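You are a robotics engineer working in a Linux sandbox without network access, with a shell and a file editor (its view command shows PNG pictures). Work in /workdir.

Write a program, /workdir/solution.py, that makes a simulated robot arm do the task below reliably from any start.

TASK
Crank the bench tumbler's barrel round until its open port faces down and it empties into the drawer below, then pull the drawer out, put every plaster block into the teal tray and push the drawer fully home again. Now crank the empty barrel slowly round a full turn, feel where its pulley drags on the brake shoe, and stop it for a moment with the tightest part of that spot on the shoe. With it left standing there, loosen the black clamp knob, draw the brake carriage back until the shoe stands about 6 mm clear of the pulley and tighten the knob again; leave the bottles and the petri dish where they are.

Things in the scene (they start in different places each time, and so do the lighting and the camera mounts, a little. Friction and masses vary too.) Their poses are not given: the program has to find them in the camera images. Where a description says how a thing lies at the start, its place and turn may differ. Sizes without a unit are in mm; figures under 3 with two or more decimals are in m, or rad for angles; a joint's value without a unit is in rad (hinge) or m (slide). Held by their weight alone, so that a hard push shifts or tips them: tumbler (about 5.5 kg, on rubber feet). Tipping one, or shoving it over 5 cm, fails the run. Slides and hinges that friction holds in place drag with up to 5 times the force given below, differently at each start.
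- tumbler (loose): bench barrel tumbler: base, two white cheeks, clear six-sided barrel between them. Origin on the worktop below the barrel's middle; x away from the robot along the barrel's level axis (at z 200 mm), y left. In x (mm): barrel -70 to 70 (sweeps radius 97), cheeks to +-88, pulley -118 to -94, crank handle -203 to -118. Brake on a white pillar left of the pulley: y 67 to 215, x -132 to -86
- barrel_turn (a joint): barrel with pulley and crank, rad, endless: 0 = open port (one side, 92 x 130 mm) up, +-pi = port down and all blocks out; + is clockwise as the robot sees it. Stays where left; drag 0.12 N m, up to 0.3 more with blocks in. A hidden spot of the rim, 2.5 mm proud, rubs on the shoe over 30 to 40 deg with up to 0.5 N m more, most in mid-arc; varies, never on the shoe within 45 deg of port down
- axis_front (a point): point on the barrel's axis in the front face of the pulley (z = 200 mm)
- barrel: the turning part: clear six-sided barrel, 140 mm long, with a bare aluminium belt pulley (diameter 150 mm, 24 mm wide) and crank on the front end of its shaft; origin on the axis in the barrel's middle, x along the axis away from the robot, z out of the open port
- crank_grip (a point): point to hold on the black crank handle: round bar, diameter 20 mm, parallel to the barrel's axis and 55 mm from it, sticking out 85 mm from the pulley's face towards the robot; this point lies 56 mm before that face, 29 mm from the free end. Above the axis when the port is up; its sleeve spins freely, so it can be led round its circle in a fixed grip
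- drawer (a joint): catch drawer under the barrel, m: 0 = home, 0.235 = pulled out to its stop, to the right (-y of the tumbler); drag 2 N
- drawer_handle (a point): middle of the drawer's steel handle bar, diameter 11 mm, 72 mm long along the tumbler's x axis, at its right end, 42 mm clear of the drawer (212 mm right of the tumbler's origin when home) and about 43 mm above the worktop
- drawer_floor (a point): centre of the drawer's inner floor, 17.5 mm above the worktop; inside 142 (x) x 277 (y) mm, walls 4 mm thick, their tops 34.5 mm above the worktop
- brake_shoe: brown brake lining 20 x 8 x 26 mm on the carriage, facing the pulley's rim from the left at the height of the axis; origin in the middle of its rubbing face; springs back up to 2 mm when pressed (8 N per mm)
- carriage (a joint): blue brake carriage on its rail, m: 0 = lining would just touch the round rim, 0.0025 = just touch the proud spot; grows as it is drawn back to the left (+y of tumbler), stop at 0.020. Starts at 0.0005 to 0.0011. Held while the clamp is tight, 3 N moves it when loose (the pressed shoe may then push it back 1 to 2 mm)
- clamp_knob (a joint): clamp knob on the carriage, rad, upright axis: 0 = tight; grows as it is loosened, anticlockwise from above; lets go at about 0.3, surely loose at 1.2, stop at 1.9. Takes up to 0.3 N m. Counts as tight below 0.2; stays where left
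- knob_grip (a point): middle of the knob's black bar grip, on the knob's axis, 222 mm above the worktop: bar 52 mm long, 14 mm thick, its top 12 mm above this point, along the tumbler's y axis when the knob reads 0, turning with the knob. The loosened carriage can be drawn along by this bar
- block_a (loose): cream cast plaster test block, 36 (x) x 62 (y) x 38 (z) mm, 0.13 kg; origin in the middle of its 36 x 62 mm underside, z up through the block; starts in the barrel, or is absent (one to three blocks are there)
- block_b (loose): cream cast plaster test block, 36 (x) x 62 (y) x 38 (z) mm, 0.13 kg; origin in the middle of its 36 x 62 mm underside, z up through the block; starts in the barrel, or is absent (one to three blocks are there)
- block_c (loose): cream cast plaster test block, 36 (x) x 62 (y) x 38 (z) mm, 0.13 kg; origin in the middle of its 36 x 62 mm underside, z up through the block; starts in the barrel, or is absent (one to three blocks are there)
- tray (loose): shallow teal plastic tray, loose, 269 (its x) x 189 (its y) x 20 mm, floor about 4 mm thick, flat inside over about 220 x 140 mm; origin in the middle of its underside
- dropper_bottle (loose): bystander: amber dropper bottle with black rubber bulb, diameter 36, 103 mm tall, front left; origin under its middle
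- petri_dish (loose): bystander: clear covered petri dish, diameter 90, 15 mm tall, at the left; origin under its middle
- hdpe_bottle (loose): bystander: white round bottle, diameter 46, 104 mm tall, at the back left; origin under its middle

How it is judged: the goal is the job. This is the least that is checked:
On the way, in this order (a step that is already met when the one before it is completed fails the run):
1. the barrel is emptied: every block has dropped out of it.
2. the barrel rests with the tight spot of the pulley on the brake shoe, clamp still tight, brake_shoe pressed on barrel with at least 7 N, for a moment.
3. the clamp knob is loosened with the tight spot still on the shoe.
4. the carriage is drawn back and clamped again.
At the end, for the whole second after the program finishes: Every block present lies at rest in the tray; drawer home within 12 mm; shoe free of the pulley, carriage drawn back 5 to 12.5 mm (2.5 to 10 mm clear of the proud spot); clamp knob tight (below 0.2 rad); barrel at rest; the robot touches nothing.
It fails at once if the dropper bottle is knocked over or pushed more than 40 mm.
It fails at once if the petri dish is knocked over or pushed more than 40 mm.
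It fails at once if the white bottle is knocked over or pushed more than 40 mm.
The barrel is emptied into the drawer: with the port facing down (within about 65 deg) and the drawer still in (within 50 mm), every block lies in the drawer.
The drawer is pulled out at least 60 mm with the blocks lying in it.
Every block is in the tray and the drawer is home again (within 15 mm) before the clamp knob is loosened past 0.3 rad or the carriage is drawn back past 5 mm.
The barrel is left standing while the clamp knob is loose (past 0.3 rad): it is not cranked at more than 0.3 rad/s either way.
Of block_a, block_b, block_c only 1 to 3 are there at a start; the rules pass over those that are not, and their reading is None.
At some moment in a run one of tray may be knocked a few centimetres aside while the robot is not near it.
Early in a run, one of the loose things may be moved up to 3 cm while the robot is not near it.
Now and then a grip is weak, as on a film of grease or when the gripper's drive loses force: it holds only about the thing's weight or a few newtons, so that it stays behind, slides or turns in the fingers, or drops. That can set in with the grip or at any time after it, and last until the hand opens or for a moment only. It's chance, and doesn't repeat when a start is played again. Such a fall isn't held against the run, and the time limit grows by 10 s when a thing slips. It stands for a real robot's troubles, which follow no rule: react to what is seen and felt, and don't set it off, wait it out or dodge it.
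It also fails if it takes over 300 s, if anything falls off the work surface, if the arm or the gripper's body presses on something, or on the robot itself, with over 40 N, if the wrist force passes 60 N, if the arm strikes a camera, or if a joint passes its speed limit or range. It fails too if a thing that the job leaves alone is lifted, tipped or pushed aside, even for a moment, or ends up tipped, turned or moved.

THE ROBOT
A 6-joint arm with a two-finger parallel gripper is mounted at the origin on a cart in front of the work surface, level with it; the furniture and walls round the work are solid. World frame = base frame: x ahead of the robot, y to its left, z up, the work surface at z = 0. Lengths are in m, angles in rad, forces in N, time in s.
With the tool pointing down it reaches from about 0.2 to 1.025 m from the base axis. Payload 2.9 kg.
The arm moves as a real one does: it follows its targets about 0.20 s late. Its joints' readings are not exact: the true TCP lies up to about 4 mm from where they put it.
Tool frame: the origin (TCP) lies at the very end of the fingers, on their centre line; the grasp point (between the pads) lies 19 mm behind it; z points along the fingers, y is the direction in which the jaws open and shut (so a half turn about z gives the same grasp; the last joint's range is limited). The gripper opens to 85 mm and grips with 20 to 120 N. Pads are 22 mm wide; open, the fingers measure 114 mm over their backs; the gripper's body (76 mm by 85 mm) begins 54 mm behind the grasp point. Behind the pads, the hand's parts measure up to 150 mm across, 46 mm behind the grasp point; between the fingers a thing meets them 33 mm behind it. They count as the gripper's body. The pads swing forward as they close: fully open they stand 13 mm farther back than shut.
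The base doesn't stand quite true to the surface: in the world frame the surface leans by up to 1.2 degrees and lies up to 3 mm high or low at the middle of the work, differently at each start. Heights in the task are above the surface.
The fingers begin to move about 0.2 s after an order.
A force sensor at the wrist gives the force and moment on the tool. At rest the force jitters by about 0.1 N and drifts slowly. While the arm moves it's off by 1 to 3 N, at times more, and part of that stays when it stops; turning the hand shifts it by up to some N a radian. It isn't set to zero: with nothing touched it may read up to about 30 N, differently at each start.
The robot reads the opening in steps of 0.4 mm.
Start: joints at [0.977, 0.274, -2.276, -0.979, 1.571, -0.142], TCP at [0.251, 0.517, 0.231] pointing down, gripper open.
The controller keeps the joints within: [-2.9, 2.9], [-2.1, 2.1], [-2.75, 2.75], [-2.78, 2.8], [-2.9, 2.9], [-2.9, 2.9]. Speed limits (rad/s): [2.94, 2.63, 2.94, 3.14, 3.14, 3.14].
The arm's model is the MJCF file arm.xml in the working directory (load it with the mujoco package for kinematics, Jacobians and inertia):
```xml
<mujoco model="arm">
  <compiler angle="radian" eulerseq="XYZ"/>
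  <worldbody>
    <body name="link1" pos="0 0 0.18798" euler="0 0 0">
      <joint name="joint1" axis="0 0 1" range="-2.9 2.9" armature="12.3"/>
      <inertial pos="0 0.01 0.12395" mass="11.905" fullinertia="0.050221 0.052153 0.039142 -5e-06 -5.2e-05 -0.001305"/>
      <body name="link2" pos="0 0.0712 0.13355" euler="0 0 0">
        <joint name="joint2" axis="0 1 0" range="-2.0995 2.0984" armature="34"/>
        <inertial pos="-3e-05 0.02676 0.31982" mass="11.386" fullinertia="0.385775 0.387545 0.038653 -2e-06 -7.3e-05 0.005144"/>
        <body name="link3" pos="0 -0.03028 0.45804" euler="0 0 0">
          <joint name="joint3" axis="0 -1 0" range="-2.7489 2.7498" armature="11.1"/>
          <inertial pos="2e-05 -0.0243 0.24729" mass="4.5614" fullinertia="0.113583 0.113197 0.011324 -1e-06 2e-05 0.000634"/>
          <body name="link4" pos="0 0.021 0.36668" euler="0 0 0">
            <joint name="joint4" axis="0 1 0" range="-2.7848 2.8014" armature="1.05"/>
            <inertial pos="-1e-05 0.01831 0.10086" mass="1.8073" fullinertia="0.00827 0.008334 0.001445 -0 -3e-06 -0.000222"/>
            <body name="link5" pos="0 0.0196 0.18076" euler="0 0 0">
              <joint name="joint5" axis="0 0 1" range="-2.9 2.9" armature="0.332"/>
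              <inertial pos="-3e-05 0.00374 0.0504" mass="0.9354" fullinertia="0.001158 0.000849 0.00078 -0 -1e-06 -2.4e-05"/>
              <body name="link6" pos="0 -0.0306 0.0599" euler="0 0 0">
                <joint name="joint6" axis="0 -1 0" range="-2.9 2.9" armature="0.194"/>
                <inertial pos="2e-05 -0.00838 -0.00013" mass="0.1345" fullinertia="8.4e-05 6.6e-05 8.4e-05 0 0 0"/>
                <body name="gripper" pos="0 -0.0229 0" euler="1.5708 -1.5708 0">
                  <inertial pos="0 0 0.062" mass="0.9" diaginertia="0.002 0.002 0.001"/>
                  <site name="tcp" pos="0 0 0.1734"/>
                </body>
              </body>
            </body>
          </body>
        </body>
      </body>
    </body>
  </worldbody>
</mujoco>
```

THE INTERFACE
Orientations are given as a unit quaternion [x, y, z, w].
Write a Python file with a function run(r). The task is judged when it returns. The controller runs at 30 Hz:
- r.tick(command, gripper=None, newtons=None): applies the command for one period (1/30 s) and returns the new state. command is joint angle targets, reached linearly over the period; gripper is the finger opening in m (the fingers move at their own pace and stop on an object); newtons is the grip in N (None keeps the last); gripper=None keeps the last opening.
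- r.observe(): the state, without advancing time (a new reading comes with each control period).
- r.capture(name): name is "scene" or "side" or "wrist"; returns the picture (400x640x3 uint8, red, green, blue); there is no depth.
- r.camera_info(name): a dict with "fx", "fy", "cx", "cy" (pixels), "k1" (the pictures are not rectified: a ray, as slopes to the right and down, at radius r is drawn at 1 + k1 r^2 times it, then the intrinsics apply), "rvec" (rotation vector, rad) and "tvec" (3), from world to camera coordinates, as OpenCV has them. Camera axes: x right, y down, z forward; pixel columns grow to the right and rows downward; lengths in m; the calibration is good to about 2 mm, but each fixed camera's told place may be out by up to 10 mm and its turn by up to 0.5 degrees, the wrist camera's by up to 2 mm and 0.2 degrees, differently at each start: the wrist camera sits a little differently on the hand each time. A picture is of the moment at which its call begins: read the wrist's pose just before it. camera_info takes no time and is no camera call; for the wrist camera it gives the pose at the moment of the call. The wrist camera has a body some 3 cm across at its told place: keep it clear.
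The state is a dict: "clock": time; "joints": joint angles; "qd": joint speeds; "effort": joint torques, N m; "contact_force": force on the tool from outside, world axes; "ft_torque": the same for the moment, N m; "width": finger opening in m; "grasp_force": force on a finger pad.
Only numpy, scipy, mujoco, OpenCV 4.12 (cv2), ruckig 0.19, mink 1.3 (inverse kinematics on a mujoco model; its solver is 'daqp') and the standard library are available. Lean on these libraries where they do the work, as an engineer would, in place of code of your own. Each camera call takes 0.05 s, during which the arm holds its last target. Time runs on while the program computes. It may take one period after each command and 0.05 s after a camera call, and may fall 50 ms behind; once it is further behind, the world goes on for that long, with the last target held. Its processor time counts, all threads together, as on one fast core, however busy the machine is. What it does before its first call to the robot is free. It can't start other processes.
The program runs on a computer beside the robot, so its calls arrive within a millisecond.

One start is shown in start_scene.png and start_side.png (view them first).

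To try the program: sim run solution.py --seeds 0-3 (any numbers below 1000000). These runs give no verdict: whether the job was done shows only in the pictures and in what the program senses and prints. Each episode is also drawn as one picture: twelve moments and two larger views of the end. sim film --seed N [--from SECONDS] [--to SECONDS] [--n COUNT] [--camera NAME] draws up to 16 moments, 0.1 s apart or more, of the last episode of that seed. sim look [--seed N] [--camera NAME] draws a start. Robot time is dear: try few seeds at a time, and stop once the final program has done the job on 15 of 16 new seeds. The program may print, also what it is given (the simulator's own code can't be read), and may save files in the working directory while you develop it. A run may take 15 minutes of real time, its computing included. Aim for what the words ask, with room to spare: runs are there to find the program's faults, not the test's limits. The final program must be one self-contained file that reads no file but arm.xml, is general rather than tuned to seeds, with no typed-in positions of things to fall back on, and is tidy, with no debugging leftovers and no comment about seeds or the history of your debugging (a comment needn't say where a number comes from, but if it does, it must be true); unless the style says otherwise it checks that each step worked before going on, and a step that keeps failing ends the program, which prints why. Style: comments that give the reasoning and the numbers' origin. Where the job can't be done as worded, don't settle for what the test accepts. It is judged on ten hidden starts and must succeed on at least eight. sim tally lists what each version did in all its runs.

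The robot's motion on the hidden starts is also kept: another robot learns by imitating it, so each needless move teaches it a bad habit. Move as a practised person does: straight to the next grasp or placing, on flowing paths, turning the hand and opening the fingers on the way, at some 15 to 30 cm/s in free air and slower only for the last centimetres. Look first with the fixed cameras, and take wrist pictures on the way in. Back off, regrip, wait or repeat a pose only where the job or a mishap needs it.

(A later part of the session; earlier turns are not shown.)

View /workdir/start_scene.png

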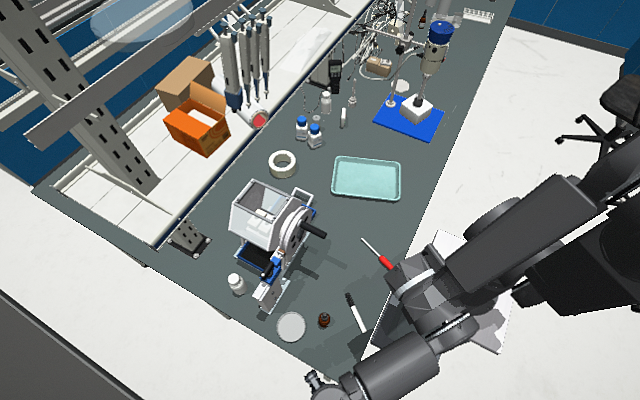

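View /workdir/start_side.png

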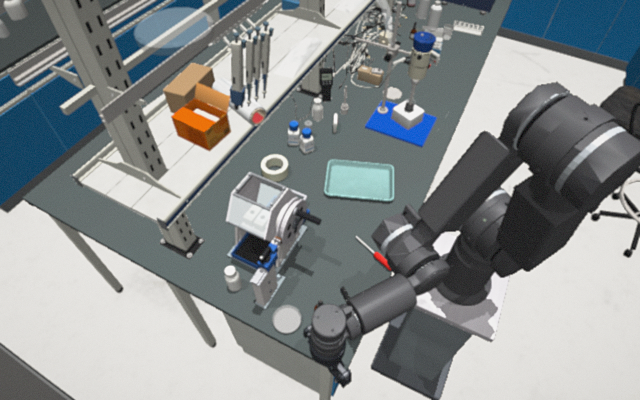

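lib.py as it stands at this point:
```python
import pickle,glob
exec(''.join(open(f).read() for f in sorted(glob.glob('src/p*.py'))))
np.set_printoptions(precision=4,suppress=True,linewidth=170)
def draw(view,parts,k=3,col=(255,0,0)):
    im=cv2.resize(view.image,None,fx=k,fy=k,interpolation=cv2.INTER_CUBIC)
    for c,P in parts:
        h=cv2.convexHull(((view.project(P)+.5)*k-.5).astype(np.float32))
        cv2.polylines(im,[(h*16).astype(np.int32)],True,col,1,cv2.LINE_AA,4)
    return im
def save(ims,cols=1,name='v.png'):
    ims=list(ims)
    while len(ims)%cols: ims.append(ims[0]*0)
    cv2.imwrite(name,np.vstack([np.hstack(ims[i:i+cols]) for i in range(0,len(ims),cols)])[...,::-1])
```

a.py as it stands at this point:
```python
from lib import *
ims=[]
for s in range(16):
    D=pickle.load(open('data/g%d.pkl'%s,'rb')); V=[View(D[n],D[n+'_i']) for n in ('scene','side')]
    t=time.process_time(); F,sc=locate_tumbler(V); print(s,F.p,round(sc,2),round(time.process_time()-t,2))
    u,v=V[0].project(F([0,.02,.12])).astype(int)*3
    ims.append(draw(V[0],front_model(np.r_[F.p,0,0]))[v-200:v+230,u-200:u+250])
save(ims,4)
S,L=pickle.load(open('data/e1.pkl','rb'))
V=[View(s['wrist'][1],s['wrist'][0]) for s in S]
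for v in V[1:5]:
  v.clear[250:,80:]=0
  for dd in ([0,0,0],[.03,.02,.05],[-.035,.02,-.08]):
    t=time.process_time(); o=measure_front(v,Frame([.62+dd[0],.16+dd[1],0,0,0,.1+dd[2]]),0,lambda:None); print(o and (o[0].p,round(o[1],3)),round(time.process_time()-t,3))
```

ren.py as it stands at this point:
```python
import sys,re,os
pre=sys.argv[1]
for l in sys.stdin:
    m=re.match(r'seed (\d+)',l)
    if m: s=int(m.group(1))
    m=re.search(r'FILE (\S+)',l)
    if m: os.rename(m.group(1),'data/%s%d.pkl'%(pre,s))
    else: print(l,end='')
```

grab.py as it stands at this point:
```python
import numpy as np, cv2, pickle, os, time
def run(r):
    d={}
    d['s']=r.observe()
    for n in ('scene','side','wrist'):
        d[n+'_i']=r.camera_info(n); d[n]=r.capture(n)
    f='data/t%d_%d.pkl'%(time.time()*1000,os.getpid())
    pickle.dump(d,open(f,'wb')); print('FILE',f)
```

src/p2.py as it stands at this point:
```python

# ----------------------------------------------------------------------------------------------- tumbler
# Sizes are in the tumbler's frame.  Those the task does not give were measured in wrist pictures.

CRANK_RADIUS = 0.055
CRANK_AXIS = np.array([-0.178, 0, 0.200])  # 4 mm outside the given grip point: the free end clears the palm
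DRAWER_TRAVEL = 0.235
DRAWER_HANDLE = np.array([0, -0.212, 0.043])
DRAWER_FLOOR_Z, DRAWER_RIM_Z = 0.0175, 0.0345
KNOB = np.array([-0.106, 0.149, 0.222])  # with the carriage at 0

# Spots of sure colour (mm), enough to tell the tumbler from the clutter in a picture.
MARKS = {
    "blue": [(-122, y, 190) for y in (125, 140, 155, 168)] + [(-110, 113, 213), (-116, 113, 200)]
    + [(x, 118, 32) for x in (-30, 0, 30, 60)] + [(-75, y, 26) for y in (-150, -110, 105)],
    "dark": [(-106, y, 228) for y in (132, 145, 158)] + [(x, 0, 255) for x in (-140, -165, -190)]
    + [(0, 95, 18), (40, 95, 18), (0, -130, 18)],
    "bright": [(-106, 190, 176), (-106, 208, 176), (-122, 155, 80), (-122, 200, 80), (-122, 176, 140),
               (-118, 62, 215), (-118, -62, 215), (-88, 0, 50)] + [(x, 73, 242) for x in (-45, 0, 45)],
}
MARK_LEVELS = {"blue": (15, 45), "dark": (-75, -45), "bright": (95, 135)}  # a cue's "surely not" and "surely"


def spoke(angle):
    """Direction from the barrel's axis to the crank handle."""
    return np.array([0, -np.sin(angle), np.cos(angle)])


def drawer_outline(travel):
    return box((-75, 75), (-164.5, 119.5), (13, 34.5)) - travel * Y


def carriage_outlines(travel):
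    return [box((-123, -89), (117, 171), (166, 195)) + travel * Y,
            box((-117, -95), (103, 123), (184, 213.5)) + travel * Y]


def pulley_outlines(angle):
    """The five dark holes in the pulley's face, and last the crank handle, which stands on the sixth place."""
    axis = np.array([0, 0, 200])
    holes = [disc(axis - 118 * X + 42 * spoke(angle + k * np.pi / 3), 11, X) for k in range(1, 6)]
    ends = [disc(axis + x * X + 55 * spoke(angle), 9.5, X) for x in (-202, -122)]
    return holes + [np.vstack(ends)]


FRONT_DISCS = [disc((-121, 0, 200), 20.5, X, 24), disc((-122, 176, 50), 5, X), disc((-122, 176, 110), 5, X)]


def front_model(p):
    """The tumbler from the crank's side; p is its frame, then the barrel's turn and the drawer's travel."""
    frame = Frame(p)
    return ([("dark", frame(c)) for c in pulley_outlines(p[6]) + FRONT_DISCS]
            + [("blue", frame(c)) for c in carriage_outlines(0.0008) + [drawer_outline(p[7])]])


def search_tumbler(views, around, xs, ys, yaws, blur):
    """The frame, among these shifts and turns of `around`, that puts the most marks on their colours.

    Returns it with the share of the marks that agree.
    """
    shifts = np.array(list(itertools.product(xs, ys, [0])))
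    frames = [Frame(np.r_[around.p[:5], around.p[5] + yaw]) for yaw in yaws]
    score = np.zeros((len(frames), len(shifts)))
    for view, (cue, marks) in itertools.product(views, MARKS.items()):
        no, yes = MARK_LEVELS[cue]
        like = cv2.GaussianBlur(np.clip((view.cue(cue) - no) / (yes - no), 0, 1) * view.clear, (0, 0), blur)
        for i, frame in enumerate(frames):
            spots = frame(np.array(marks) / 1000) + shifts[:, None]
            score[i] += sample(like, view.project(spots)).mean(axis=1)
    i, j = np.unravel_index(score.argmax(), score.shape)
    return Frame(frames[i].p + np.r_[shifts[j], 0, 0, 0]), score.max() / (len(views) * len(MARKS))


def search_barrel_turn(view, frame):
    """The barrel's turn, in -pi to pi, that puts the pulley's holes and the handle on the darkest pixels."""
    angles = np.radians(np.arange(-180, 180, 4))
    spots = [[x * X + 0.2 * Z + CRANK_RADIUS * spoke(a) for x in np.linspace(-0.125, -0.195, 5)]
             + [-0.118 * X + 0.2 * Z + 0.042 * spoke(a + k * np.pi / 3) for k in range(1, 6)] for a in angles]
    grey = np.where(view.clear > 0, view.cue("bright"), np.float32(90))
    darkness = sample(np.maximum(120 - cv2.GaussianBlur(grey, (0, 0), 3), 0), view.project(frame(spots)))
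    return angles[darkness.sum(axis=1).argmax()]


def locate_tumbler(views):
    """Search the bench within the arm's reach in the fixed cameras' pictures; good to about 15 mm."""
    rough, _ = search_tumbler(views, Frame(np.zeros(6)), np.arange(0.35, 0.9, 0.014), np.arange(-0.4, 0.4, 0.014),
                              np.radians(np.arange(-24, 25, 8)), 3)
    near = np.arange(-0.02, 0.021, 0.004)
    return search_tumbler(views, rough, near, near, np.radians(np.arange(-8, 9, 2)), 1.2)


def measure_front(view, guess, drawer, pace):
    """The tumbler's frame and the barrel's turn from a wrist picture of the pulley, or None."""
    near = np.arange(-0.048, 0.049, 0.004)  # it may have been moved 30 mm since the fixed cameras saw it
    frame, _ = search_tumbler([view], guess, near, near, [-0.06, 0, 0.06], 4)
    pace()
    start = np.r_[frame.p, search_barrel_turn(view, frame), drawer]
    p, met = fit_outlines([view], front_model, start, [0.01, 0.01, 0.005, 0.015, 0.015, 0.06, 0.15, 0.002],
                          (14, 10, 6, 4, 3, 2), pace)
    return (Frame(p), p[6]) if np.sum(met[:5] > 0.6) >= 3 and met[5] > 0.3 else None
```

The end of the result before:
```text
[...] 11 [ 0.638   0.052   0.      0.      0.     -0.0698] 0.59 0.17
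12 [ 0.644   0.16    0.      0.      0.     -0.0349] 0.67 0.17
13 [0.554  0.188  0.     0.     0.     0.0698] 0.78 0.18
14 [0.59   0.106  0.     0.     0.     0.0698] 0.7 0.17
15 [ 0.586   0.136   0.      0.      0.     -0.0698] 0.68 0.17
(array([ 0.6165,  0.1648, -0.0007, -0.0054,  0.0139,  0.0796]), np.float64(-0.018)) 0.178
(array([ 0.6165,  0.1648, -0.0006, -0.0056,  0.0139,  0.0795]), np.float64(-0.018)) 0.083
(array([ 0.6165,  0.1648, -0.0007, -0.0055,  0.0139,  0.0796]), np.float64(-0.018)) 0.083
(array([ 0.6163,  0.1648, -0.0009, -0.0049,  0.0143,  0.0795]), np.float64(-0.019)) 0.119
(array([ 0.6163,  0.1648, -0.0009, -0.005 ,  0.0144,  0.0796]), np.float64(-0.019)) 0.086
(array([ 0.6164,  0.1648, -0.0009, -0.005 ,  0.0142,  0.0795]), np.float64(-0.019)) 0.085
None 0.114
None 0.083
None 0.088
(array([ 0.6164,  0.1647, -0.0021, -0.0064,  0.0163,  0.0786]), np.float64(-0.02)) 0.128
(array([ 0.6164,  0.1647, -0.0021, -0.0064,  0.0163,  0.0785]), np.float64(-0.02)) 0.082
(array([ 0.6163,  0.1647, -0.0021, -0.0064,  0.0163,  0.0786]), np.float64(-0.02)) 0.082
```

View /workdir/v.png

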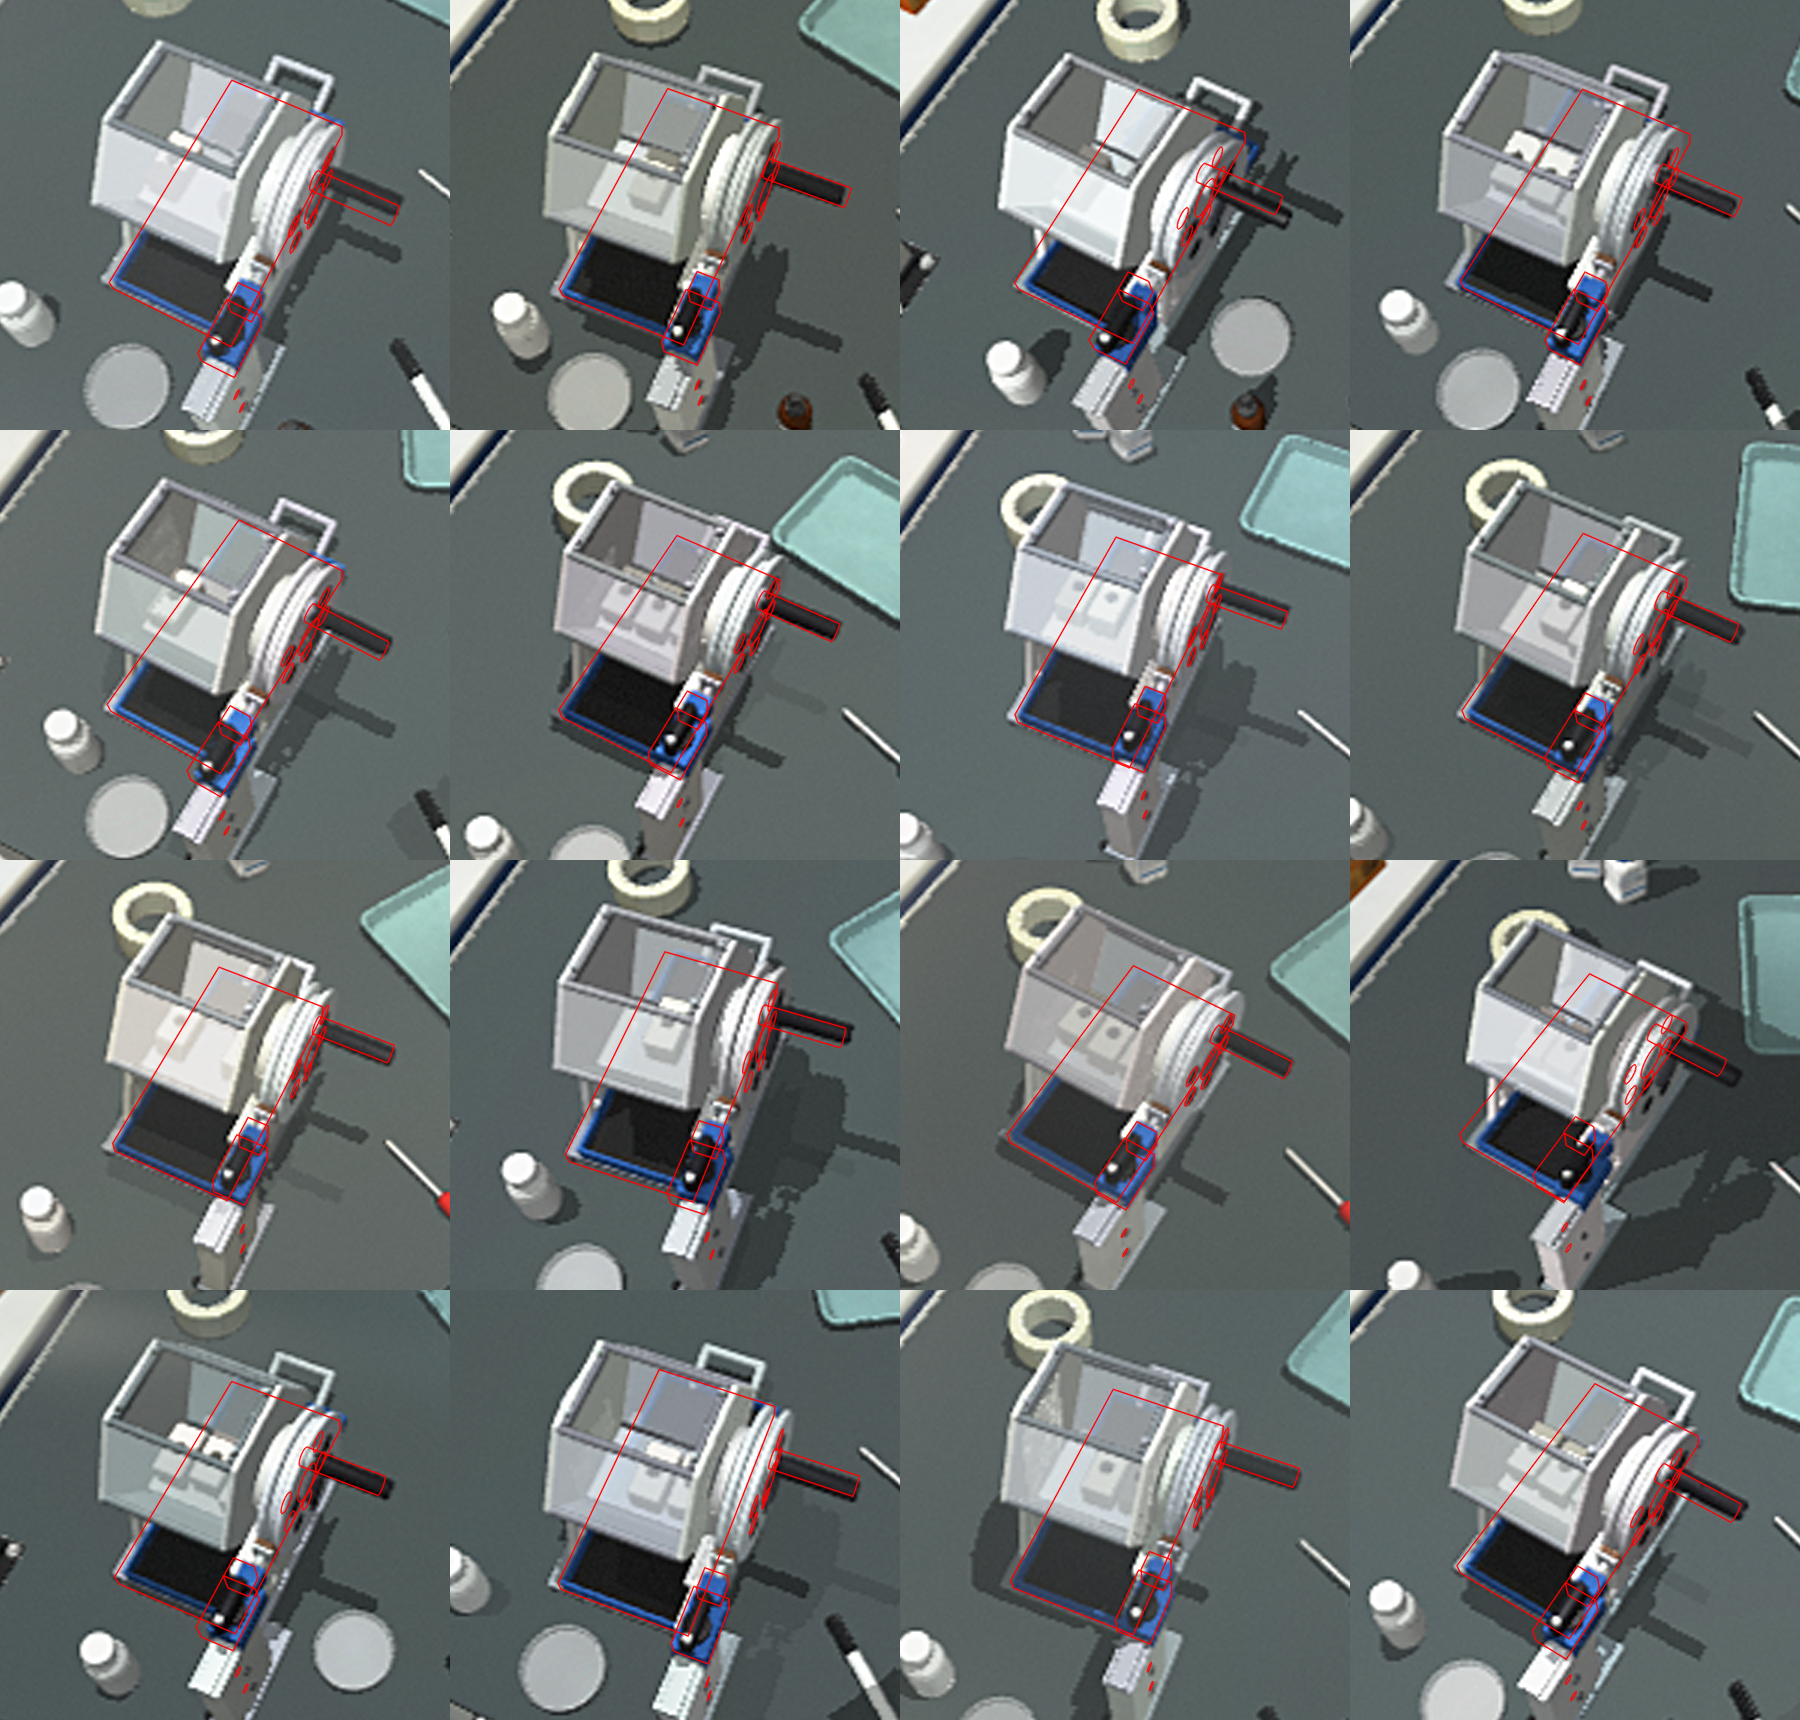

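```bash
cd /workdir; cat > a.py <<'E'
from lib import *
S,L=pickle.load(open('data/e1.pkl','rb'))
V=[View(s['wrist'][1],s['wrist'][0]) for s in S]
for v in V: v.clear[250:,80:]=0
names='ky dy dz dr bl br bz cx0 cx1 cy0 cy1 cz1 px0 px1 py0 py1 pz1 sy0 sy1 ry rx0 rx1 rz boss bossz'.split()
d0=np.array([149.8,19,234.5,3.6,19,7,234,-123,-89,117.8,171.8,195,-117,-95,103.8,123.8,213.5,75.8,83.8,217,-121,-91,172,13,210.])
def model(x):
    F=Frame(x); g=dict(zip(names,x[6:])); P=[]
    P.append(('bright',F(disc((-106,g['ky']+g['dy'],g['dz']),g['dr'],Z))))
    P.append(('dark',F(np.vstack([disc((-106,g['ky']+s*g['bl'],z),g['br'],Z) for s in (-1,1) for z in (213,g['bz'])]))))
    P.append(('dark',F(disc((-106,g['ky'],g['bossz']),g['boss'],Z))))
    P.append(('blue',F(box((g['cx0'],g['cx1']),(g['cy0'],g['cy1']),(166,g['cz1'])))))
    P.append(('blue',F(box((g['px0'],g['px1']),(g['py0'],g['py1']),(184,g['pz1'])))))
    P.append(('brown',F(box((-116,-96),(g['sy0'],g['sy1']),(187,213)))))
    P.append(('bright',F(box((g['rx0'],g['rx1']),(170,g['ry']),(g['rz'],)))))
    P.append(('blue',F(drawer_outline(0))))
    return P
CUES['brown']=lambda r,g,b:r-b
x0=np.r_[ 0.6163,  0.1648, -0.0009, -0.0049,  0.0143,  0.0795,d0]
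sp=np.r_[.005,.005,.005,.004,.004,.02,np.ones(len(d0))*1]
for n in 'cx0 cx1 cy0 cy1 cz1 pz1'.split(): sp[6+names.index(n)]=.1
sp[6+names.index('rz')]=4;sp[6+names.index('ry')]=4
x,q=fit_outlines(V[5:8],model,x0,sp,(12,8,6,5,4,3,3,2,2))
print(x[:6],q); print({n:round(float(v),2) for n,v in zip(names,x[6:])})
save([draw(V[6],model(x),5)[400:1400,1100:2400],draw(V[7],model(x),5)[100:1400,1100:2400]][0:1]+[draw(V[7],model(x),4)[50:1050,800:2100]])
E
python3 a.py
```

View /workdir/v.png

```text
[ 0.6156  0.1639 -0.0019 -0.0111  0.0126  0.0832] [0.9167 0.6569 0.5169 0.5581 0.617  0.4035 0.7181 0.4018]
{'ky': 150.8, 'dy': 17.88, 'dz': 235.07, 'dr': 3.77, 'bl': 19.36, 'br': 6.77, 'bz': 233.66, 'cx0': -123.01, 'cx1': -89.03, 'cy0': 117.8, 'cy1': 171.81, 'cz1': 195.0, 'px0': -117.15, 'px1': -94.36, 'py0': 104.11, 'py1': 123.18, 'pz1': 213.5, 'sy0': 77.57, 'sy1': 83.71, 'ry': 221.67, 'rx0': -121.08, 'rx1': -91.51, 'rz': 169.8, 'boss': 13.94, 'bossz': 209.55}
```

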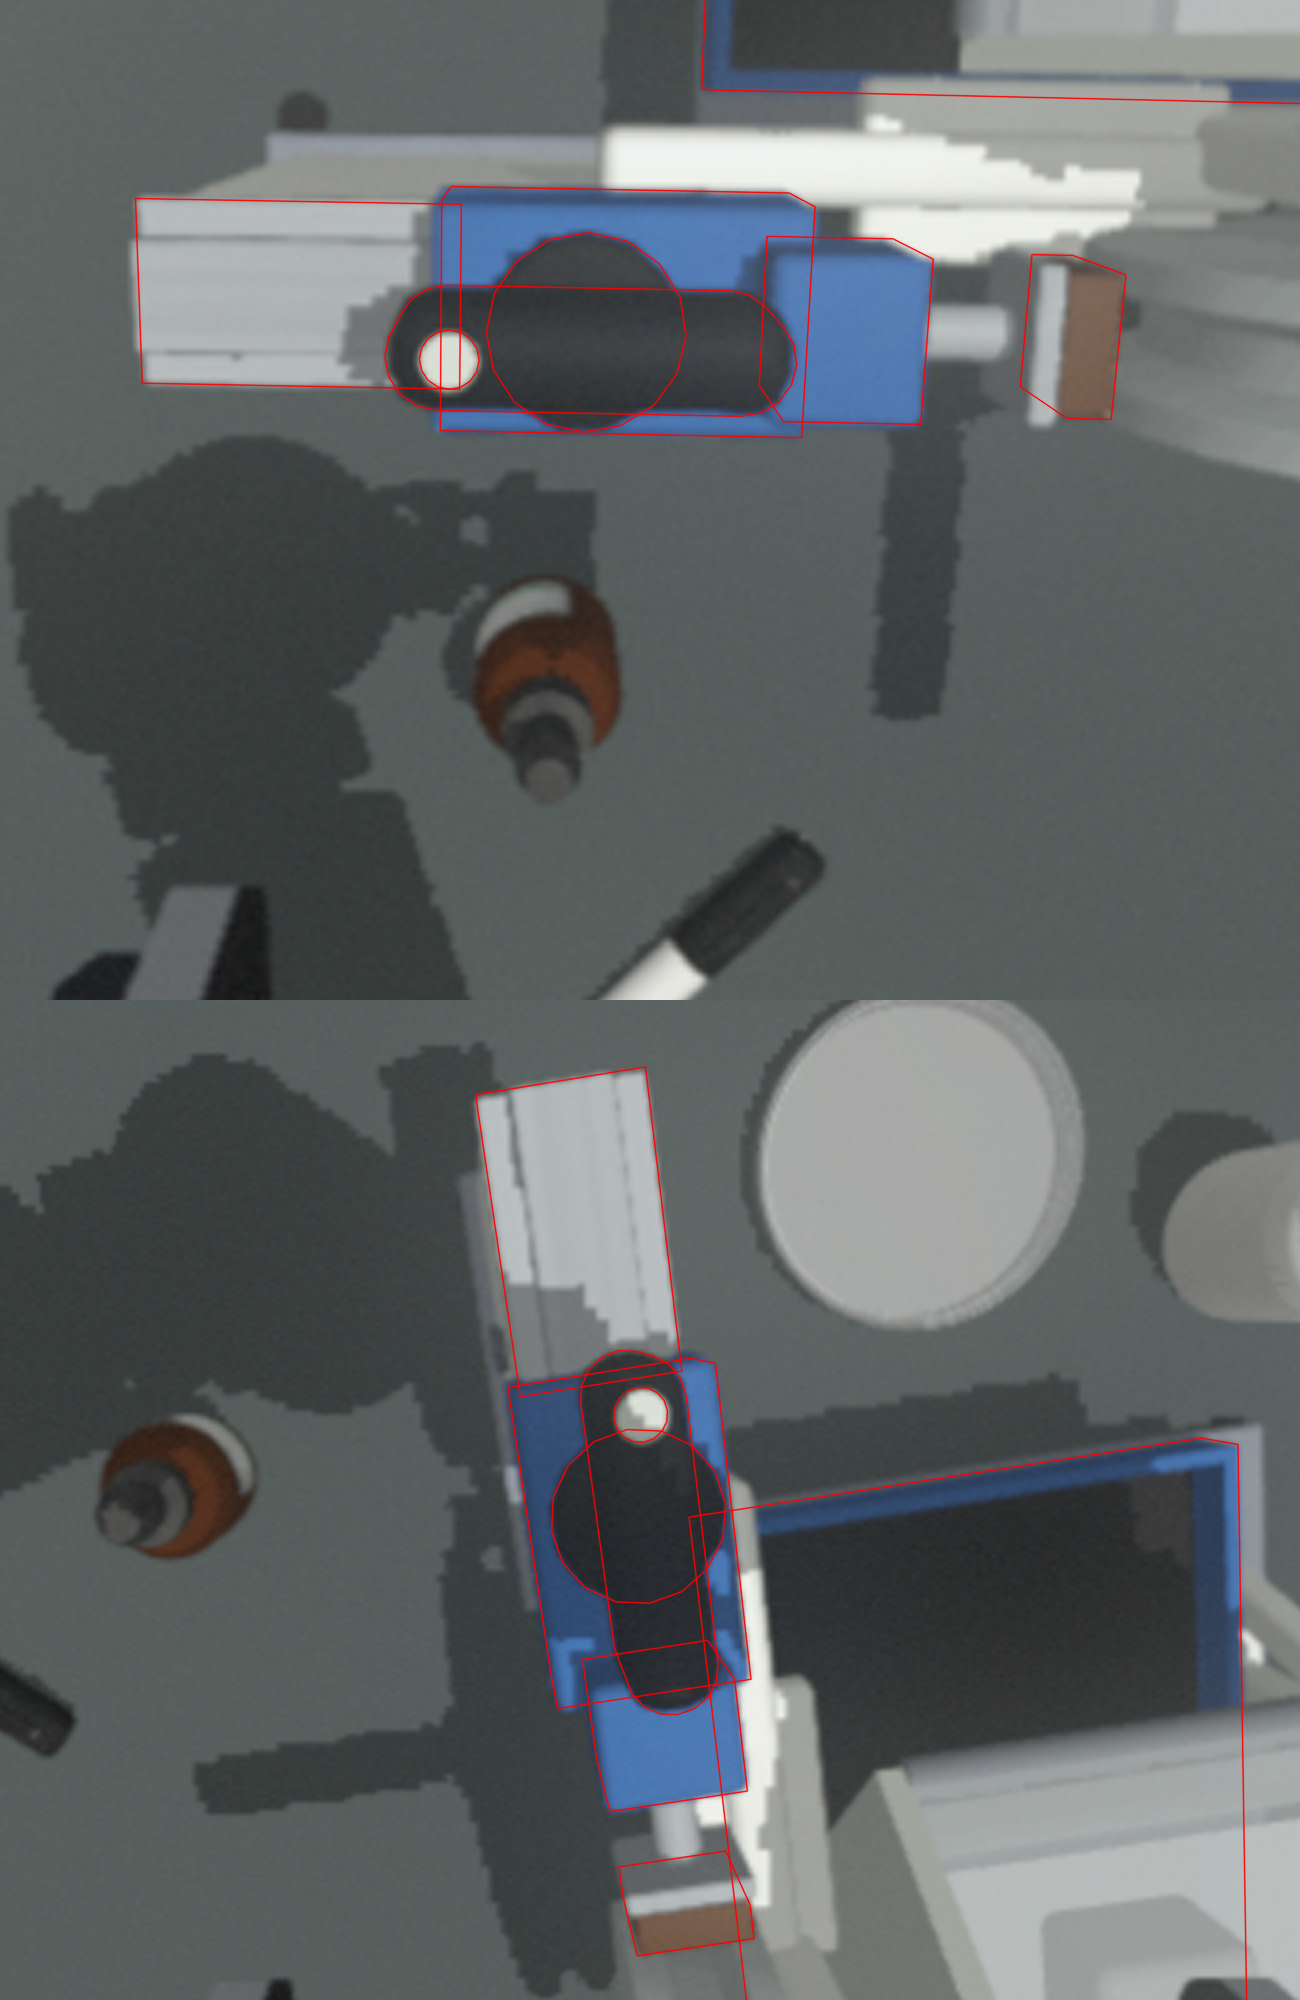

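```bash
cd /workdir; sed -i 's/KNOB = np.array(\[-0.106, 0.149, 0.222\])/KNOB = np.array([-0.106, 0.150, 0.222])/' src/p2.py
cat >> src/p2.py <<'E'

def measure_drawer(view, guess, pace, along=0.01):
    """The drawer's frame (the tumbler's, shifted by the travel) from a wrist picture, or None.

    The picture fixes it locally; its lean stays near the guess, which comes from the whole tumbler.
    """
    bar = np.vstack([disc((x, -212, 43), 5.5, X, 8) for x in (-36, 36)])

    def model(p):
        frame = Frame(p)
        return [("blue", frame(drawer_outline(0))), ("bright", frame(bar))]

    p, met = fit_outlines([view], model, guess.p, [0.005, along, 0.003, 0.0005, 0.0005, 0.01], (16, 10, 6, 3, 2), pace)
    return Frame(p) if met[0] > 0.25 else None


KNOB_BAR = np.vstack([disc((0, y, z), 6.8, Z) for y in (-19.3, 19.3) for z in (-9, 12)])
KNOB_BOSS, KNOB_DOT = disc((0, 0, -12.5), 14, Z), disc((0, 18, 13), 3.8, Z)
RAIL_END = box((-121, -91), (195, 221.5), (170,))


def brake_model(p):
    """The brake from above; p is the tumbler's frame, then the carriage's travel and the knob's turn."""
    frame = Frame(p)
    dot, bar, boss = (frame(c @ turn(p[7] * Z).T + KNOB + p[6] * Y) for c in (KNOB_DOT, KNOB_BAR, KNOB_BOSS))
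    return ([("bright", dot), ("dark", bar), ("dark", boss), ("bright", frame(RAIL_END))]
            + [("blue", frame(c)) for c in carriage_outlines(p[6])])


def measure_brake(view, guess, travel, knob, touched, pace):
    """The tumbler's frame, the carriage's travel and the knob's turn from a wrist picture, or None.

    Until the brake has been touched its travel and turn are known, and it is the frame that is sought.
    Afterwards the frame is known closely, and they are read against it and the end of the rail.
    """
    if touched:
        tries = [np.r_[guess.p, t, k] for t in np.arange(0, 0.0201, 0.002) for k in np.arange(0, 1.95, 0.1)]
        spread, reaches = [0.001, 0.001, 0.001, 0, 0, 0.005, 0.01, 0.3], (6, 4, 3, 2)
    else:
        near = np.arange(-0.014, 0.0141, 0.002)
        tries = [np.r_[guess.p + [x, y, 0, 0, 0, 0], travel, knob] for x in near for y in near]
        spread, reaches = [0.005, 0.005, 0.004, 0, 0, 0.01, 0, 0.02], (8, 6, 4, 3, 2)
    # Start where the knob's white dot lies between two black spots of its bar.
    bar = np.array([(0, 18, 13), (0, 9, 12), (0, 0, 12), (0, -12, 12), (0, -22, 12), (0, 24, 12)]) / 1000
    spots = np.array([Frame(p)(bar @ turn(p[7] * Z).T + KNOB + p[6] * Y) for p in tries])
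    grey = sample(cv2.GaussianBlur(view.cue("bright"), (0, 0), 1.5), view.project(spots))
    start = tries[np.argmax(grey[:, 0] - 2 * grey[:, 1:].mean(axis=1))]
    pace()
    p, met = fit_outlines([view], brake_model, start, spread, reaches, pace)
    return (Frame(p), p[6], p[7]) if met[0] > 0.6 and met[1] > 0.35 else None

E
cat > src/p4.py <<'E'

# --------------------------------------------------------------------------------------------------- arm

FREE_SPEED, NEAR_SPEED = 0.27, 0.08
TURN_ARM = 0.2  # in timing a move, a radian of the wrist counts as this much travel
JOINT_SPEEDS = np.array([2.94, 2.63, 2.94, 3.14, 3.14, 3.14])
JOINT_RANGES = np.array([2.9, 2.1, 2.75, 2.78, 2.9, 2.9])
GRASP_DEPTH = 0.019  # from the grasp point to the fingertips


def hand(heading, tilt=0.0):
    """A hand's orientation: pointing down with the camera towards `heading`, then tilted about the jaws' line."""
    return turn(heading * Z) @ turn(tilt * Y) @ np.diag([1.0, -1.0, -1.0])


class Ramp:
    """A jerk-limited run over a distance, from rest to rest."""

    def __init__(self, distance, speed, acceleration=0.9, jerk=5.0):
        order = ruckig.InputParameter(1)
        order.target_position = [distance]
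        order.max_velocity, order.max_acceleration, order.max_jerk = [speed], [acceleration], [jerk]
        self.path = ruckig.Trajectory(1)
        ruckig.Ruckig(1).calculate(order, self.path)
        self.duration = self.path.duration

    def __call__(self, t):
        return self.path.at_time(np.clip(t, 0, self.duration))[0][0]


class Arm:
    """Moves the arm by legs that add up, so that a leg begun before the last has ended rounds the corner.

    A posture is the TCP's position, the pitch of the last long link, joint 5, and joint 1 less joint 6
    (the heading, when the hand points down).  Unlike a hand's orientation these stay regular where joint 5
    passes zero, so the wrist can swing over to its other side while the TCP keeps to its path.
    """

    def __init__(self, robot):
        self.robot = robot
        self.model = mujoco.MjModel.from_xml_path("arm.xml")
        self.data = mujoco.MjData(self.model)
        self.ik = mink.Configuration(self.model)
        self.task = mink.FrameTask("tcp", "site", position_cost=1.0, orientation_cost=0.3)
        self.state = robot.observe()
        self.q = np.array(self.state["joints"])
        self.base = self.posture(self.q)  # where the finished legs have led
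        self.legs = []
        self.now = 0.0
        self.opening, self.newtons = None, None
        self.bias = np.array(self.state["contact_force"])
        self.forces = [self.bias]
        self.ticked = time.process_time()

    # Kinematics

    def forward(self, q):
        self.data.qpos[:] = q
        mujoco.mj_kinematics(self.model, self.data)
        return self.data.site_xpos[0].copy(), self.data.site_xmat[0].reshape(3, 3).copy()

    def posture(self, q):
        return np.r_[self.forward(q)[0], q[1] - q[2] + q[3], q[4], q[0] - q[5]]

    def joints(self, posture, q):
        """Newton's method on joints 1 to 3, from q; the wrist's joints follow from the posture."""
        q, J = q.copy(), np.zeros((3, 6))
        for _ in range(30):
            q[3:] = posture[3] - q[1] + q[2], posture[4], q[0] - posture[5]
            miss = posture[:3] - self.forward(q)[0]
            if np.linalg.norm(miss) < 1e-6:
                return q
            mujoco.mj_comPos(self.model, self.data)
            mujoco.mj_jacSite(self.model, self.data, J, None, 0)
            step = np.linalg.solve(np.c_[J[:, 0] - 0 * J[:, 5], J[:, 1] - J[:, 3], J[:, 2] + J[:, 3]], miss)
            q[:3] += step / max(1, np.abs(step).max() / 0.4)
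        raise Failure(f"{np.round(posture[:3], 3)} is out of reach")

    def solve(self, position, R, flipped=False, q=None):
        """The posture for a hand's pose; flipped, the last long link comes from beyond the hand."""
        if q is None:
            bearing = np.arctan2(position[1], position[0])
            side = -1 if flipped else 1
            heading = bearing + wrap(np.arctan2(side * R[1, 0], side * R[0, 0]) - bearing + 0.14) - 0.14
            q = self.joints(np.r_[position, 4.1 if flipped else np.pi / 2, side * np.pi / 2, heading],
                            np.array([bearing, 0.4, -1.8, 0, 0, 0]))
        self.ik.update(q)
        self.task.set_target(mink.SE3.from_rotation_and_translation(mink.SO3.from_matrix(R), np.asarray(position)))
        for _ in range(20):
            self.ik.integrate_inplace(mink.solve_ik(self.ik, [self.task], 1.0, "daqp", 1e-8, limits=[]), 1.0)
            if np.linalg.norm(self.task.compute_error(self.ik)) < 1e-5:
                return self.posture(self.ik.q)
        raise Failure(f"{np.round(position, 3)} is out of reach")

    # Sensing

    @property
    def tcp(self):
        return self.forward(self.state["joints"])[0]

    @property
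    def width(self):
        return self.state["width"]

    @property
    def force(self):
        return self.state["contact_force"] - self.bias

    def tare(self):
        self.bias = np.mean(self.forces[-4:], axis=0)

    def look(self, camera="wrist"):
        info = self.robot.camera_info(camera)
        view = View(self.robot.capture(camera), info)
        self.ticked = time.process_time()
        if camera == "wrist":
            tcp, R = self.forward(self.state["joints"])
            half = self.width * 500
            parts = [box((-19, 19), (-78, 78), (-75, -62))]
            for s in (-1, 1):
                parts += [box((-14, 14), (s * (half - 3), s * (half + 11)), (-50, 2 - half / 4)),
                          box((-19, 19), (s * (half + 2), s * (half + 24)), (-70, -28 - half / 4))]
            for part in parts:
                cv2.fillConvexPoly(view.clear, cv2.convexHull(view.project(part @ R.T + tcp).astype(np.int32)), 0)
        return view

    # Moving

    @property
    def goal(self):
        return self.base + sum(leg[2] for leg in self.legs)

    @property
    def time_left(self):
        return max([start + ramp.duration - self.now for start, ramp, *_ in self.legs], default=0)

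    def move(self, posture, speed=FREE_SPEED, overlap=0.0, bow=(0, 0, 0)):
        """Queue a leg to start `overlap` seconds before the last ends; `bow` displaces its middle."""
        change = posture - self.goal
        travel = np.hypot(np.linalg.norm(change[:3]), 2.2 * np.linalg.norm(bow))  # about a parabola's length
        length = max(travel, TURN_ARM * np.abs(change[3:]).max(), 1e-6)
        ramp = Ramp(length, speed)
        start = self.now + max(self.time_left - min(overlap, ramp.duration), 0)
        self.legs.append((start, ramp, change, np.r_[bow, 0, 0, 0], length))

    def shift(self, by, speed=FREE_SPEED, overlap=0.0):
        """Queue a straight leg that keeps the hand's orientation."""
        q = self.joints(self.goal, self.q)
        position, R = self.forward(q)
        self.move(self.solve(position + by, R, q=q), speed, overlap)

    def jaws(self, opening, newtons=None):
        self.opening, self.newtons = opening, newtons

    def tick(self):
        self.now += DT
        posture = self.base.copy()
        for leg in list(self.legs):
            start, ramp, change, bow, length = leg
            s = ramp(self.now - start) / length
            posture += s * change + 4 * s * (1 - s) * bow
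            if self.now >= start + ramp.duration:
                self.base = self.base + change
                self.legs = [other for other in self.legs if other is not leg]
        q = self.joints(posture, self.q)
        if np.any(np.abs(q) > JOINT_RANGES - 0.01):
            raise Failure(f"the path at {np.round(posture[:3], 3)} leaves a joint's range")
        step = q - self.q
        self.q = self.q + step / max(1, np.max(np.abs(step) / (0.8 * JOINT_SPEEDS * DT)))
        self.state = self.robot.tick(self.q, self.opening, self.newtons)
        self.forces = self.forces[-9:] + [np.array(self.state["contact_force"])]
        self.ticked = time.process_time()

    def pace(self):
        """Called between pieces of computing, to keep the arm moving meanwhile."""
        if time.process_time() - self.ticked > 0.015:
            self.tick()

    def run(self, until=0.0):
        """Follow the queued legs until only `until` seconds of them are left."""
        while self.time_left > until:
            self.tick()

    def wait(self, seconds):
        for _ in range(round(seconds / DT)):
            self.tick()

    def give(self, *directions, gain=1.5e-4):
        """Yield for one period to the force along these directions; returns the shift.

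        The gain (m/s per N) is low because the arm follows 0.2 s late and the tumbler is stiff; forces
        within 1.5 N are the sensor's own error.
        """
        along = np.array(directions) @ self.force
        shift = np.clip(gain * (along - np.clip(along, -1.5, 1.5)), -0.01, 0.01) @ np.array(directions) * DT
        self.base[:3] += shift
        return shift

E
sed -i 's/J\[:, 0\] - 0 \* J\[:, 5\]/J[:, 0]/' src/p4.py
cat > rec.py <<'E'

# ---- development recorder
import pickle as _pk, os as _os, traceback as _tb
class _Rec:
    def __init__(s,r): s.r=r; s.T=[]; s.P=[]; s.st=r.observe(); s.N=[]
    def observe(s): return s.r.observe()
    def camera_info(s,n): return s.r.camera_info(n)
    def capture(s,n):
        i=s.r.camera_info(n); st=s.r.observe(); im=s.r.capture(n); s.P.append((n,i,im,st)); return im
    def tick(s,q,g=None,n=None):
        s.st=s.r.tick(q,g,n); s.T.append((np.array(q),g,n,s.st)); return s.st
_run=run
def note(*a):
    _R.N.append((_R.st['clock'],)+a)
def run(r):
    global _R,print
    _R=_Rec(r); _p=print
    np.set_printoptions(precision=4,suppress=True,linewidth=170)
    def print(*a): _p('%.1f'%_R.st['clock'],*a)
    try: _run(_R)
    except Exception: _p(_tb.format_exc())
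    f='data/t%d_%d.pkl'%(time.time()*1000,_os.getpid())
    _pk.dump((_R.T,_R.P,_R.N),open(f,'wb')); _p('FILE',f)
E
cat > job0.py <<'E'
CRANK_TILT=np.radians(35)
class Job:
    def __init__(s,r): s.arm=Arm(r)
    def crank_hand(s): return s.tumbler.R@hand(np.pi,CRANK_TILT)
    def crank_tcp(s): return s.tumbler(CRANK_AXIS+CRANK_RADIUS*spoke(s.angle))+GRASP_DEPTH*s.crank_hand()[:,2]
    def close(s,newtons,dirs,t=1.0):
        a=s.arm; a.run(); a.wait(.2); a.tare(); a.jaws(0,newtons)
        for _ in range(int(t/DT)): a.give(*dirs); a.tick()
        print('closed',a.width,a.state['grasp_force'],a.force)
    def take_crank(s,bow):
        a=s.arm; a.jaws(.06)
        a.move(a.solve(s.crank_tcp()+s.tumbler.R@[-.03,0,.09],s.crank_hand(),True),bow=bow,overlap=.3)
        a.run(.3); v=a.look(); s.tumbler,s.angle=measure_front(v,s.tumbler,0,a.pace); print(s.tumbler.p,s.angle,a.time_left)
        a.move(a.solve(s.crank_tcp(),s.crank_hand(),True),.12,.3)
        a.run(.5); v=a.look(); o=measure_front(v,s.tumbler,0,a.pace); print(o and (o[0].p,o[1]))
        s.close(60,[s.tumbler.R[:,1]])
    def crank(s,by,speed):
        a=s.arm; ramp=Ramp(by,speed,2,8); a0=s.angle; R=s.crank_hand(); T=s.tumbler.R
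        centre=a.base[:3]-T@(CRANK_RADIUS*spoke(a0)); t=0
        while t<ramp.duration+.3:
            t+=DT; s.angle=a0+ramp(t); n=unit((a.tcp-centre)@T*[0,1,1]); ang=np.arctan2(-n[1],n[2])
            centre=centre+a.give(T@n,T[:,0])
            a.base=a.solve(centre+T@(CRANK_RADIUS*spoke(s.angle)),R,q=a.q); a.tick()
            f=a.force@T; note('crank',s.angle+wrap(ang-s.angle),f@np.cross(X,n),f@n,f[0],*centre,a.width,a.state['grasp_force'])
    def run(s):
        a=s.arm; s.tumbler,_=locate_tumbler([a.look('scene'),a.look('side')]); s.angle=0; print(s.tumbler.p)
        s.take_crank([0,0,.03]); s.crank(np.pi-s.angle,.9); a.look(); a.look('scene'); a.look('side')
        a.jaws(.05); a.wait(.5); F=s.tumbler
        a.shift(F.R@[-.035,0,.07])
        R=F.R@hand(0)
        a.move(a.solve(F(DRAWER_HANDLE+[-.02,0,.10]),R),bow=F.R@[-.09,-.08,.1],overlap=.4); a.jaws(.04)
        a.run(.1); D=measure_drawer(a.look(),F,a.pace); print(D.p)
        a.move(a.solve(D(DRAWER_HANDLE-.014*Z),D.R@hand(0)),.12,.3); s.close(30,[D.R[:,1]])
        def slide(by):
            a.shift(D.R@Y*by,.12)
            while a.time_left>0: a.give(D.R[:,0],D.R[:,2]); a.tick(); note('drawer',*(a.force@D.R),*D.local(a.tcp),a.width)
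            a.wait(.3)
        home=a.base.copy(); slide(-.225); a.look(); out=a.base.copy(); a.jaws(.04); a.wait(.5); a.shift(.06*Z); a.jaws(.085)
        for p in ([0,-.29,.17],[-.02,-.25,.12],[-.06,-.27,.20]):
            a.move(a.solve(F(p),R),overlap=.3); a.run(); a.wait(.2); a.look()
        a.look('scene'); a.look('side')
        a.jaws(.04); a.move(out+[0,0,.06,0,0,0]); a.move(out,.1); s.close(30,[D.R[:,1]]); slide(.224)
        a.jaws(.04); a.wait(.5); a.shift(.08*Z); s.take_crank(F.R@[-.09,-.08,.1])
        s.crank(2*np.pi,.6); a.look(); a.jaws(.05); a.wait(.5); F=s.tumbler; a.shift(F.R@[-.035,0,.15])
        R=F.R@hand(-np.pi/2)
        a.move(a.solve(F(KNOB+[0,0,.075]),R),bow=[-.02,0,.06],overlap=.4); a.jaws(.04); a.run(.1)
        F,c,k=measure_brake(a.look(),F,.0008,0,False,a.pace); print(F.p,c,k)
        a.move(a.solve(F(KNOB+[0,c,-.004]),F.R@hand(-np.pi/2)),.1,.3); s.close(90,[F.R[:,0]])
        def work(d,v):
            a.move(a.goal+d,v)
            while a.time_left>0: a.give(F.R[:,0],F.R[:,2]); a.tick(); note('knob',*(a.force@F.R),*F.local(a.tcp),a.width,a.state['ft_torque'][2])
        work([0,0,0,0,0,1.3],.18); work(np.r_[F.R@Y*.0078,0,0,0],.015); work([0,0,0,0,0,-1.3],.18); a.wait(.3)
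        a.jaws(.04); a.wait(.5); a.shift(.08*Z); a.run(); a.wait(.1)
        F,c,k=measure_brake(a.look(),F,c,k,True,a.pace); print(F.p,c,k)
def run(r): Job(r).run()
E
cat src/p*.py job0.py rec.py > dev.py; time sim run dev.py --seeds 3 | python3 ren.py r
```

```text
seed 3: stopped at 5.85 s: the force at the wrist passed 60 N (5.85 s, 0.15 s of it while the program computed)
  peaks (forces smoothed over 0.04 s; joint_speed as a share of its limit): {'wrist_N': 61.05, 'joint_speed': 0.55}
  printed:
    0.0 [0.602 0.16  0.    0.    0.    0.   ]
    2.9 [ 0.6057  0.1655 -0.0005  0.0004 -0.0199  0.0196] -0.052838174255203214 0.1274931671626245
    3.7 (array([ 0.6059,  0.1643,  0.0003, -0.0024, -0.0207,  0.0196]), np.float64(-0.05231280580535201))
    5.2 closed 0.018564 58.35531949996948 [-4.3701  0.8726  5.638 ]
seed 3 drawn, picture: /workdir/pics/film_20_3.png
1 run

real	0m36.821s
user	0m0.066s
sys	0m0.078s
```

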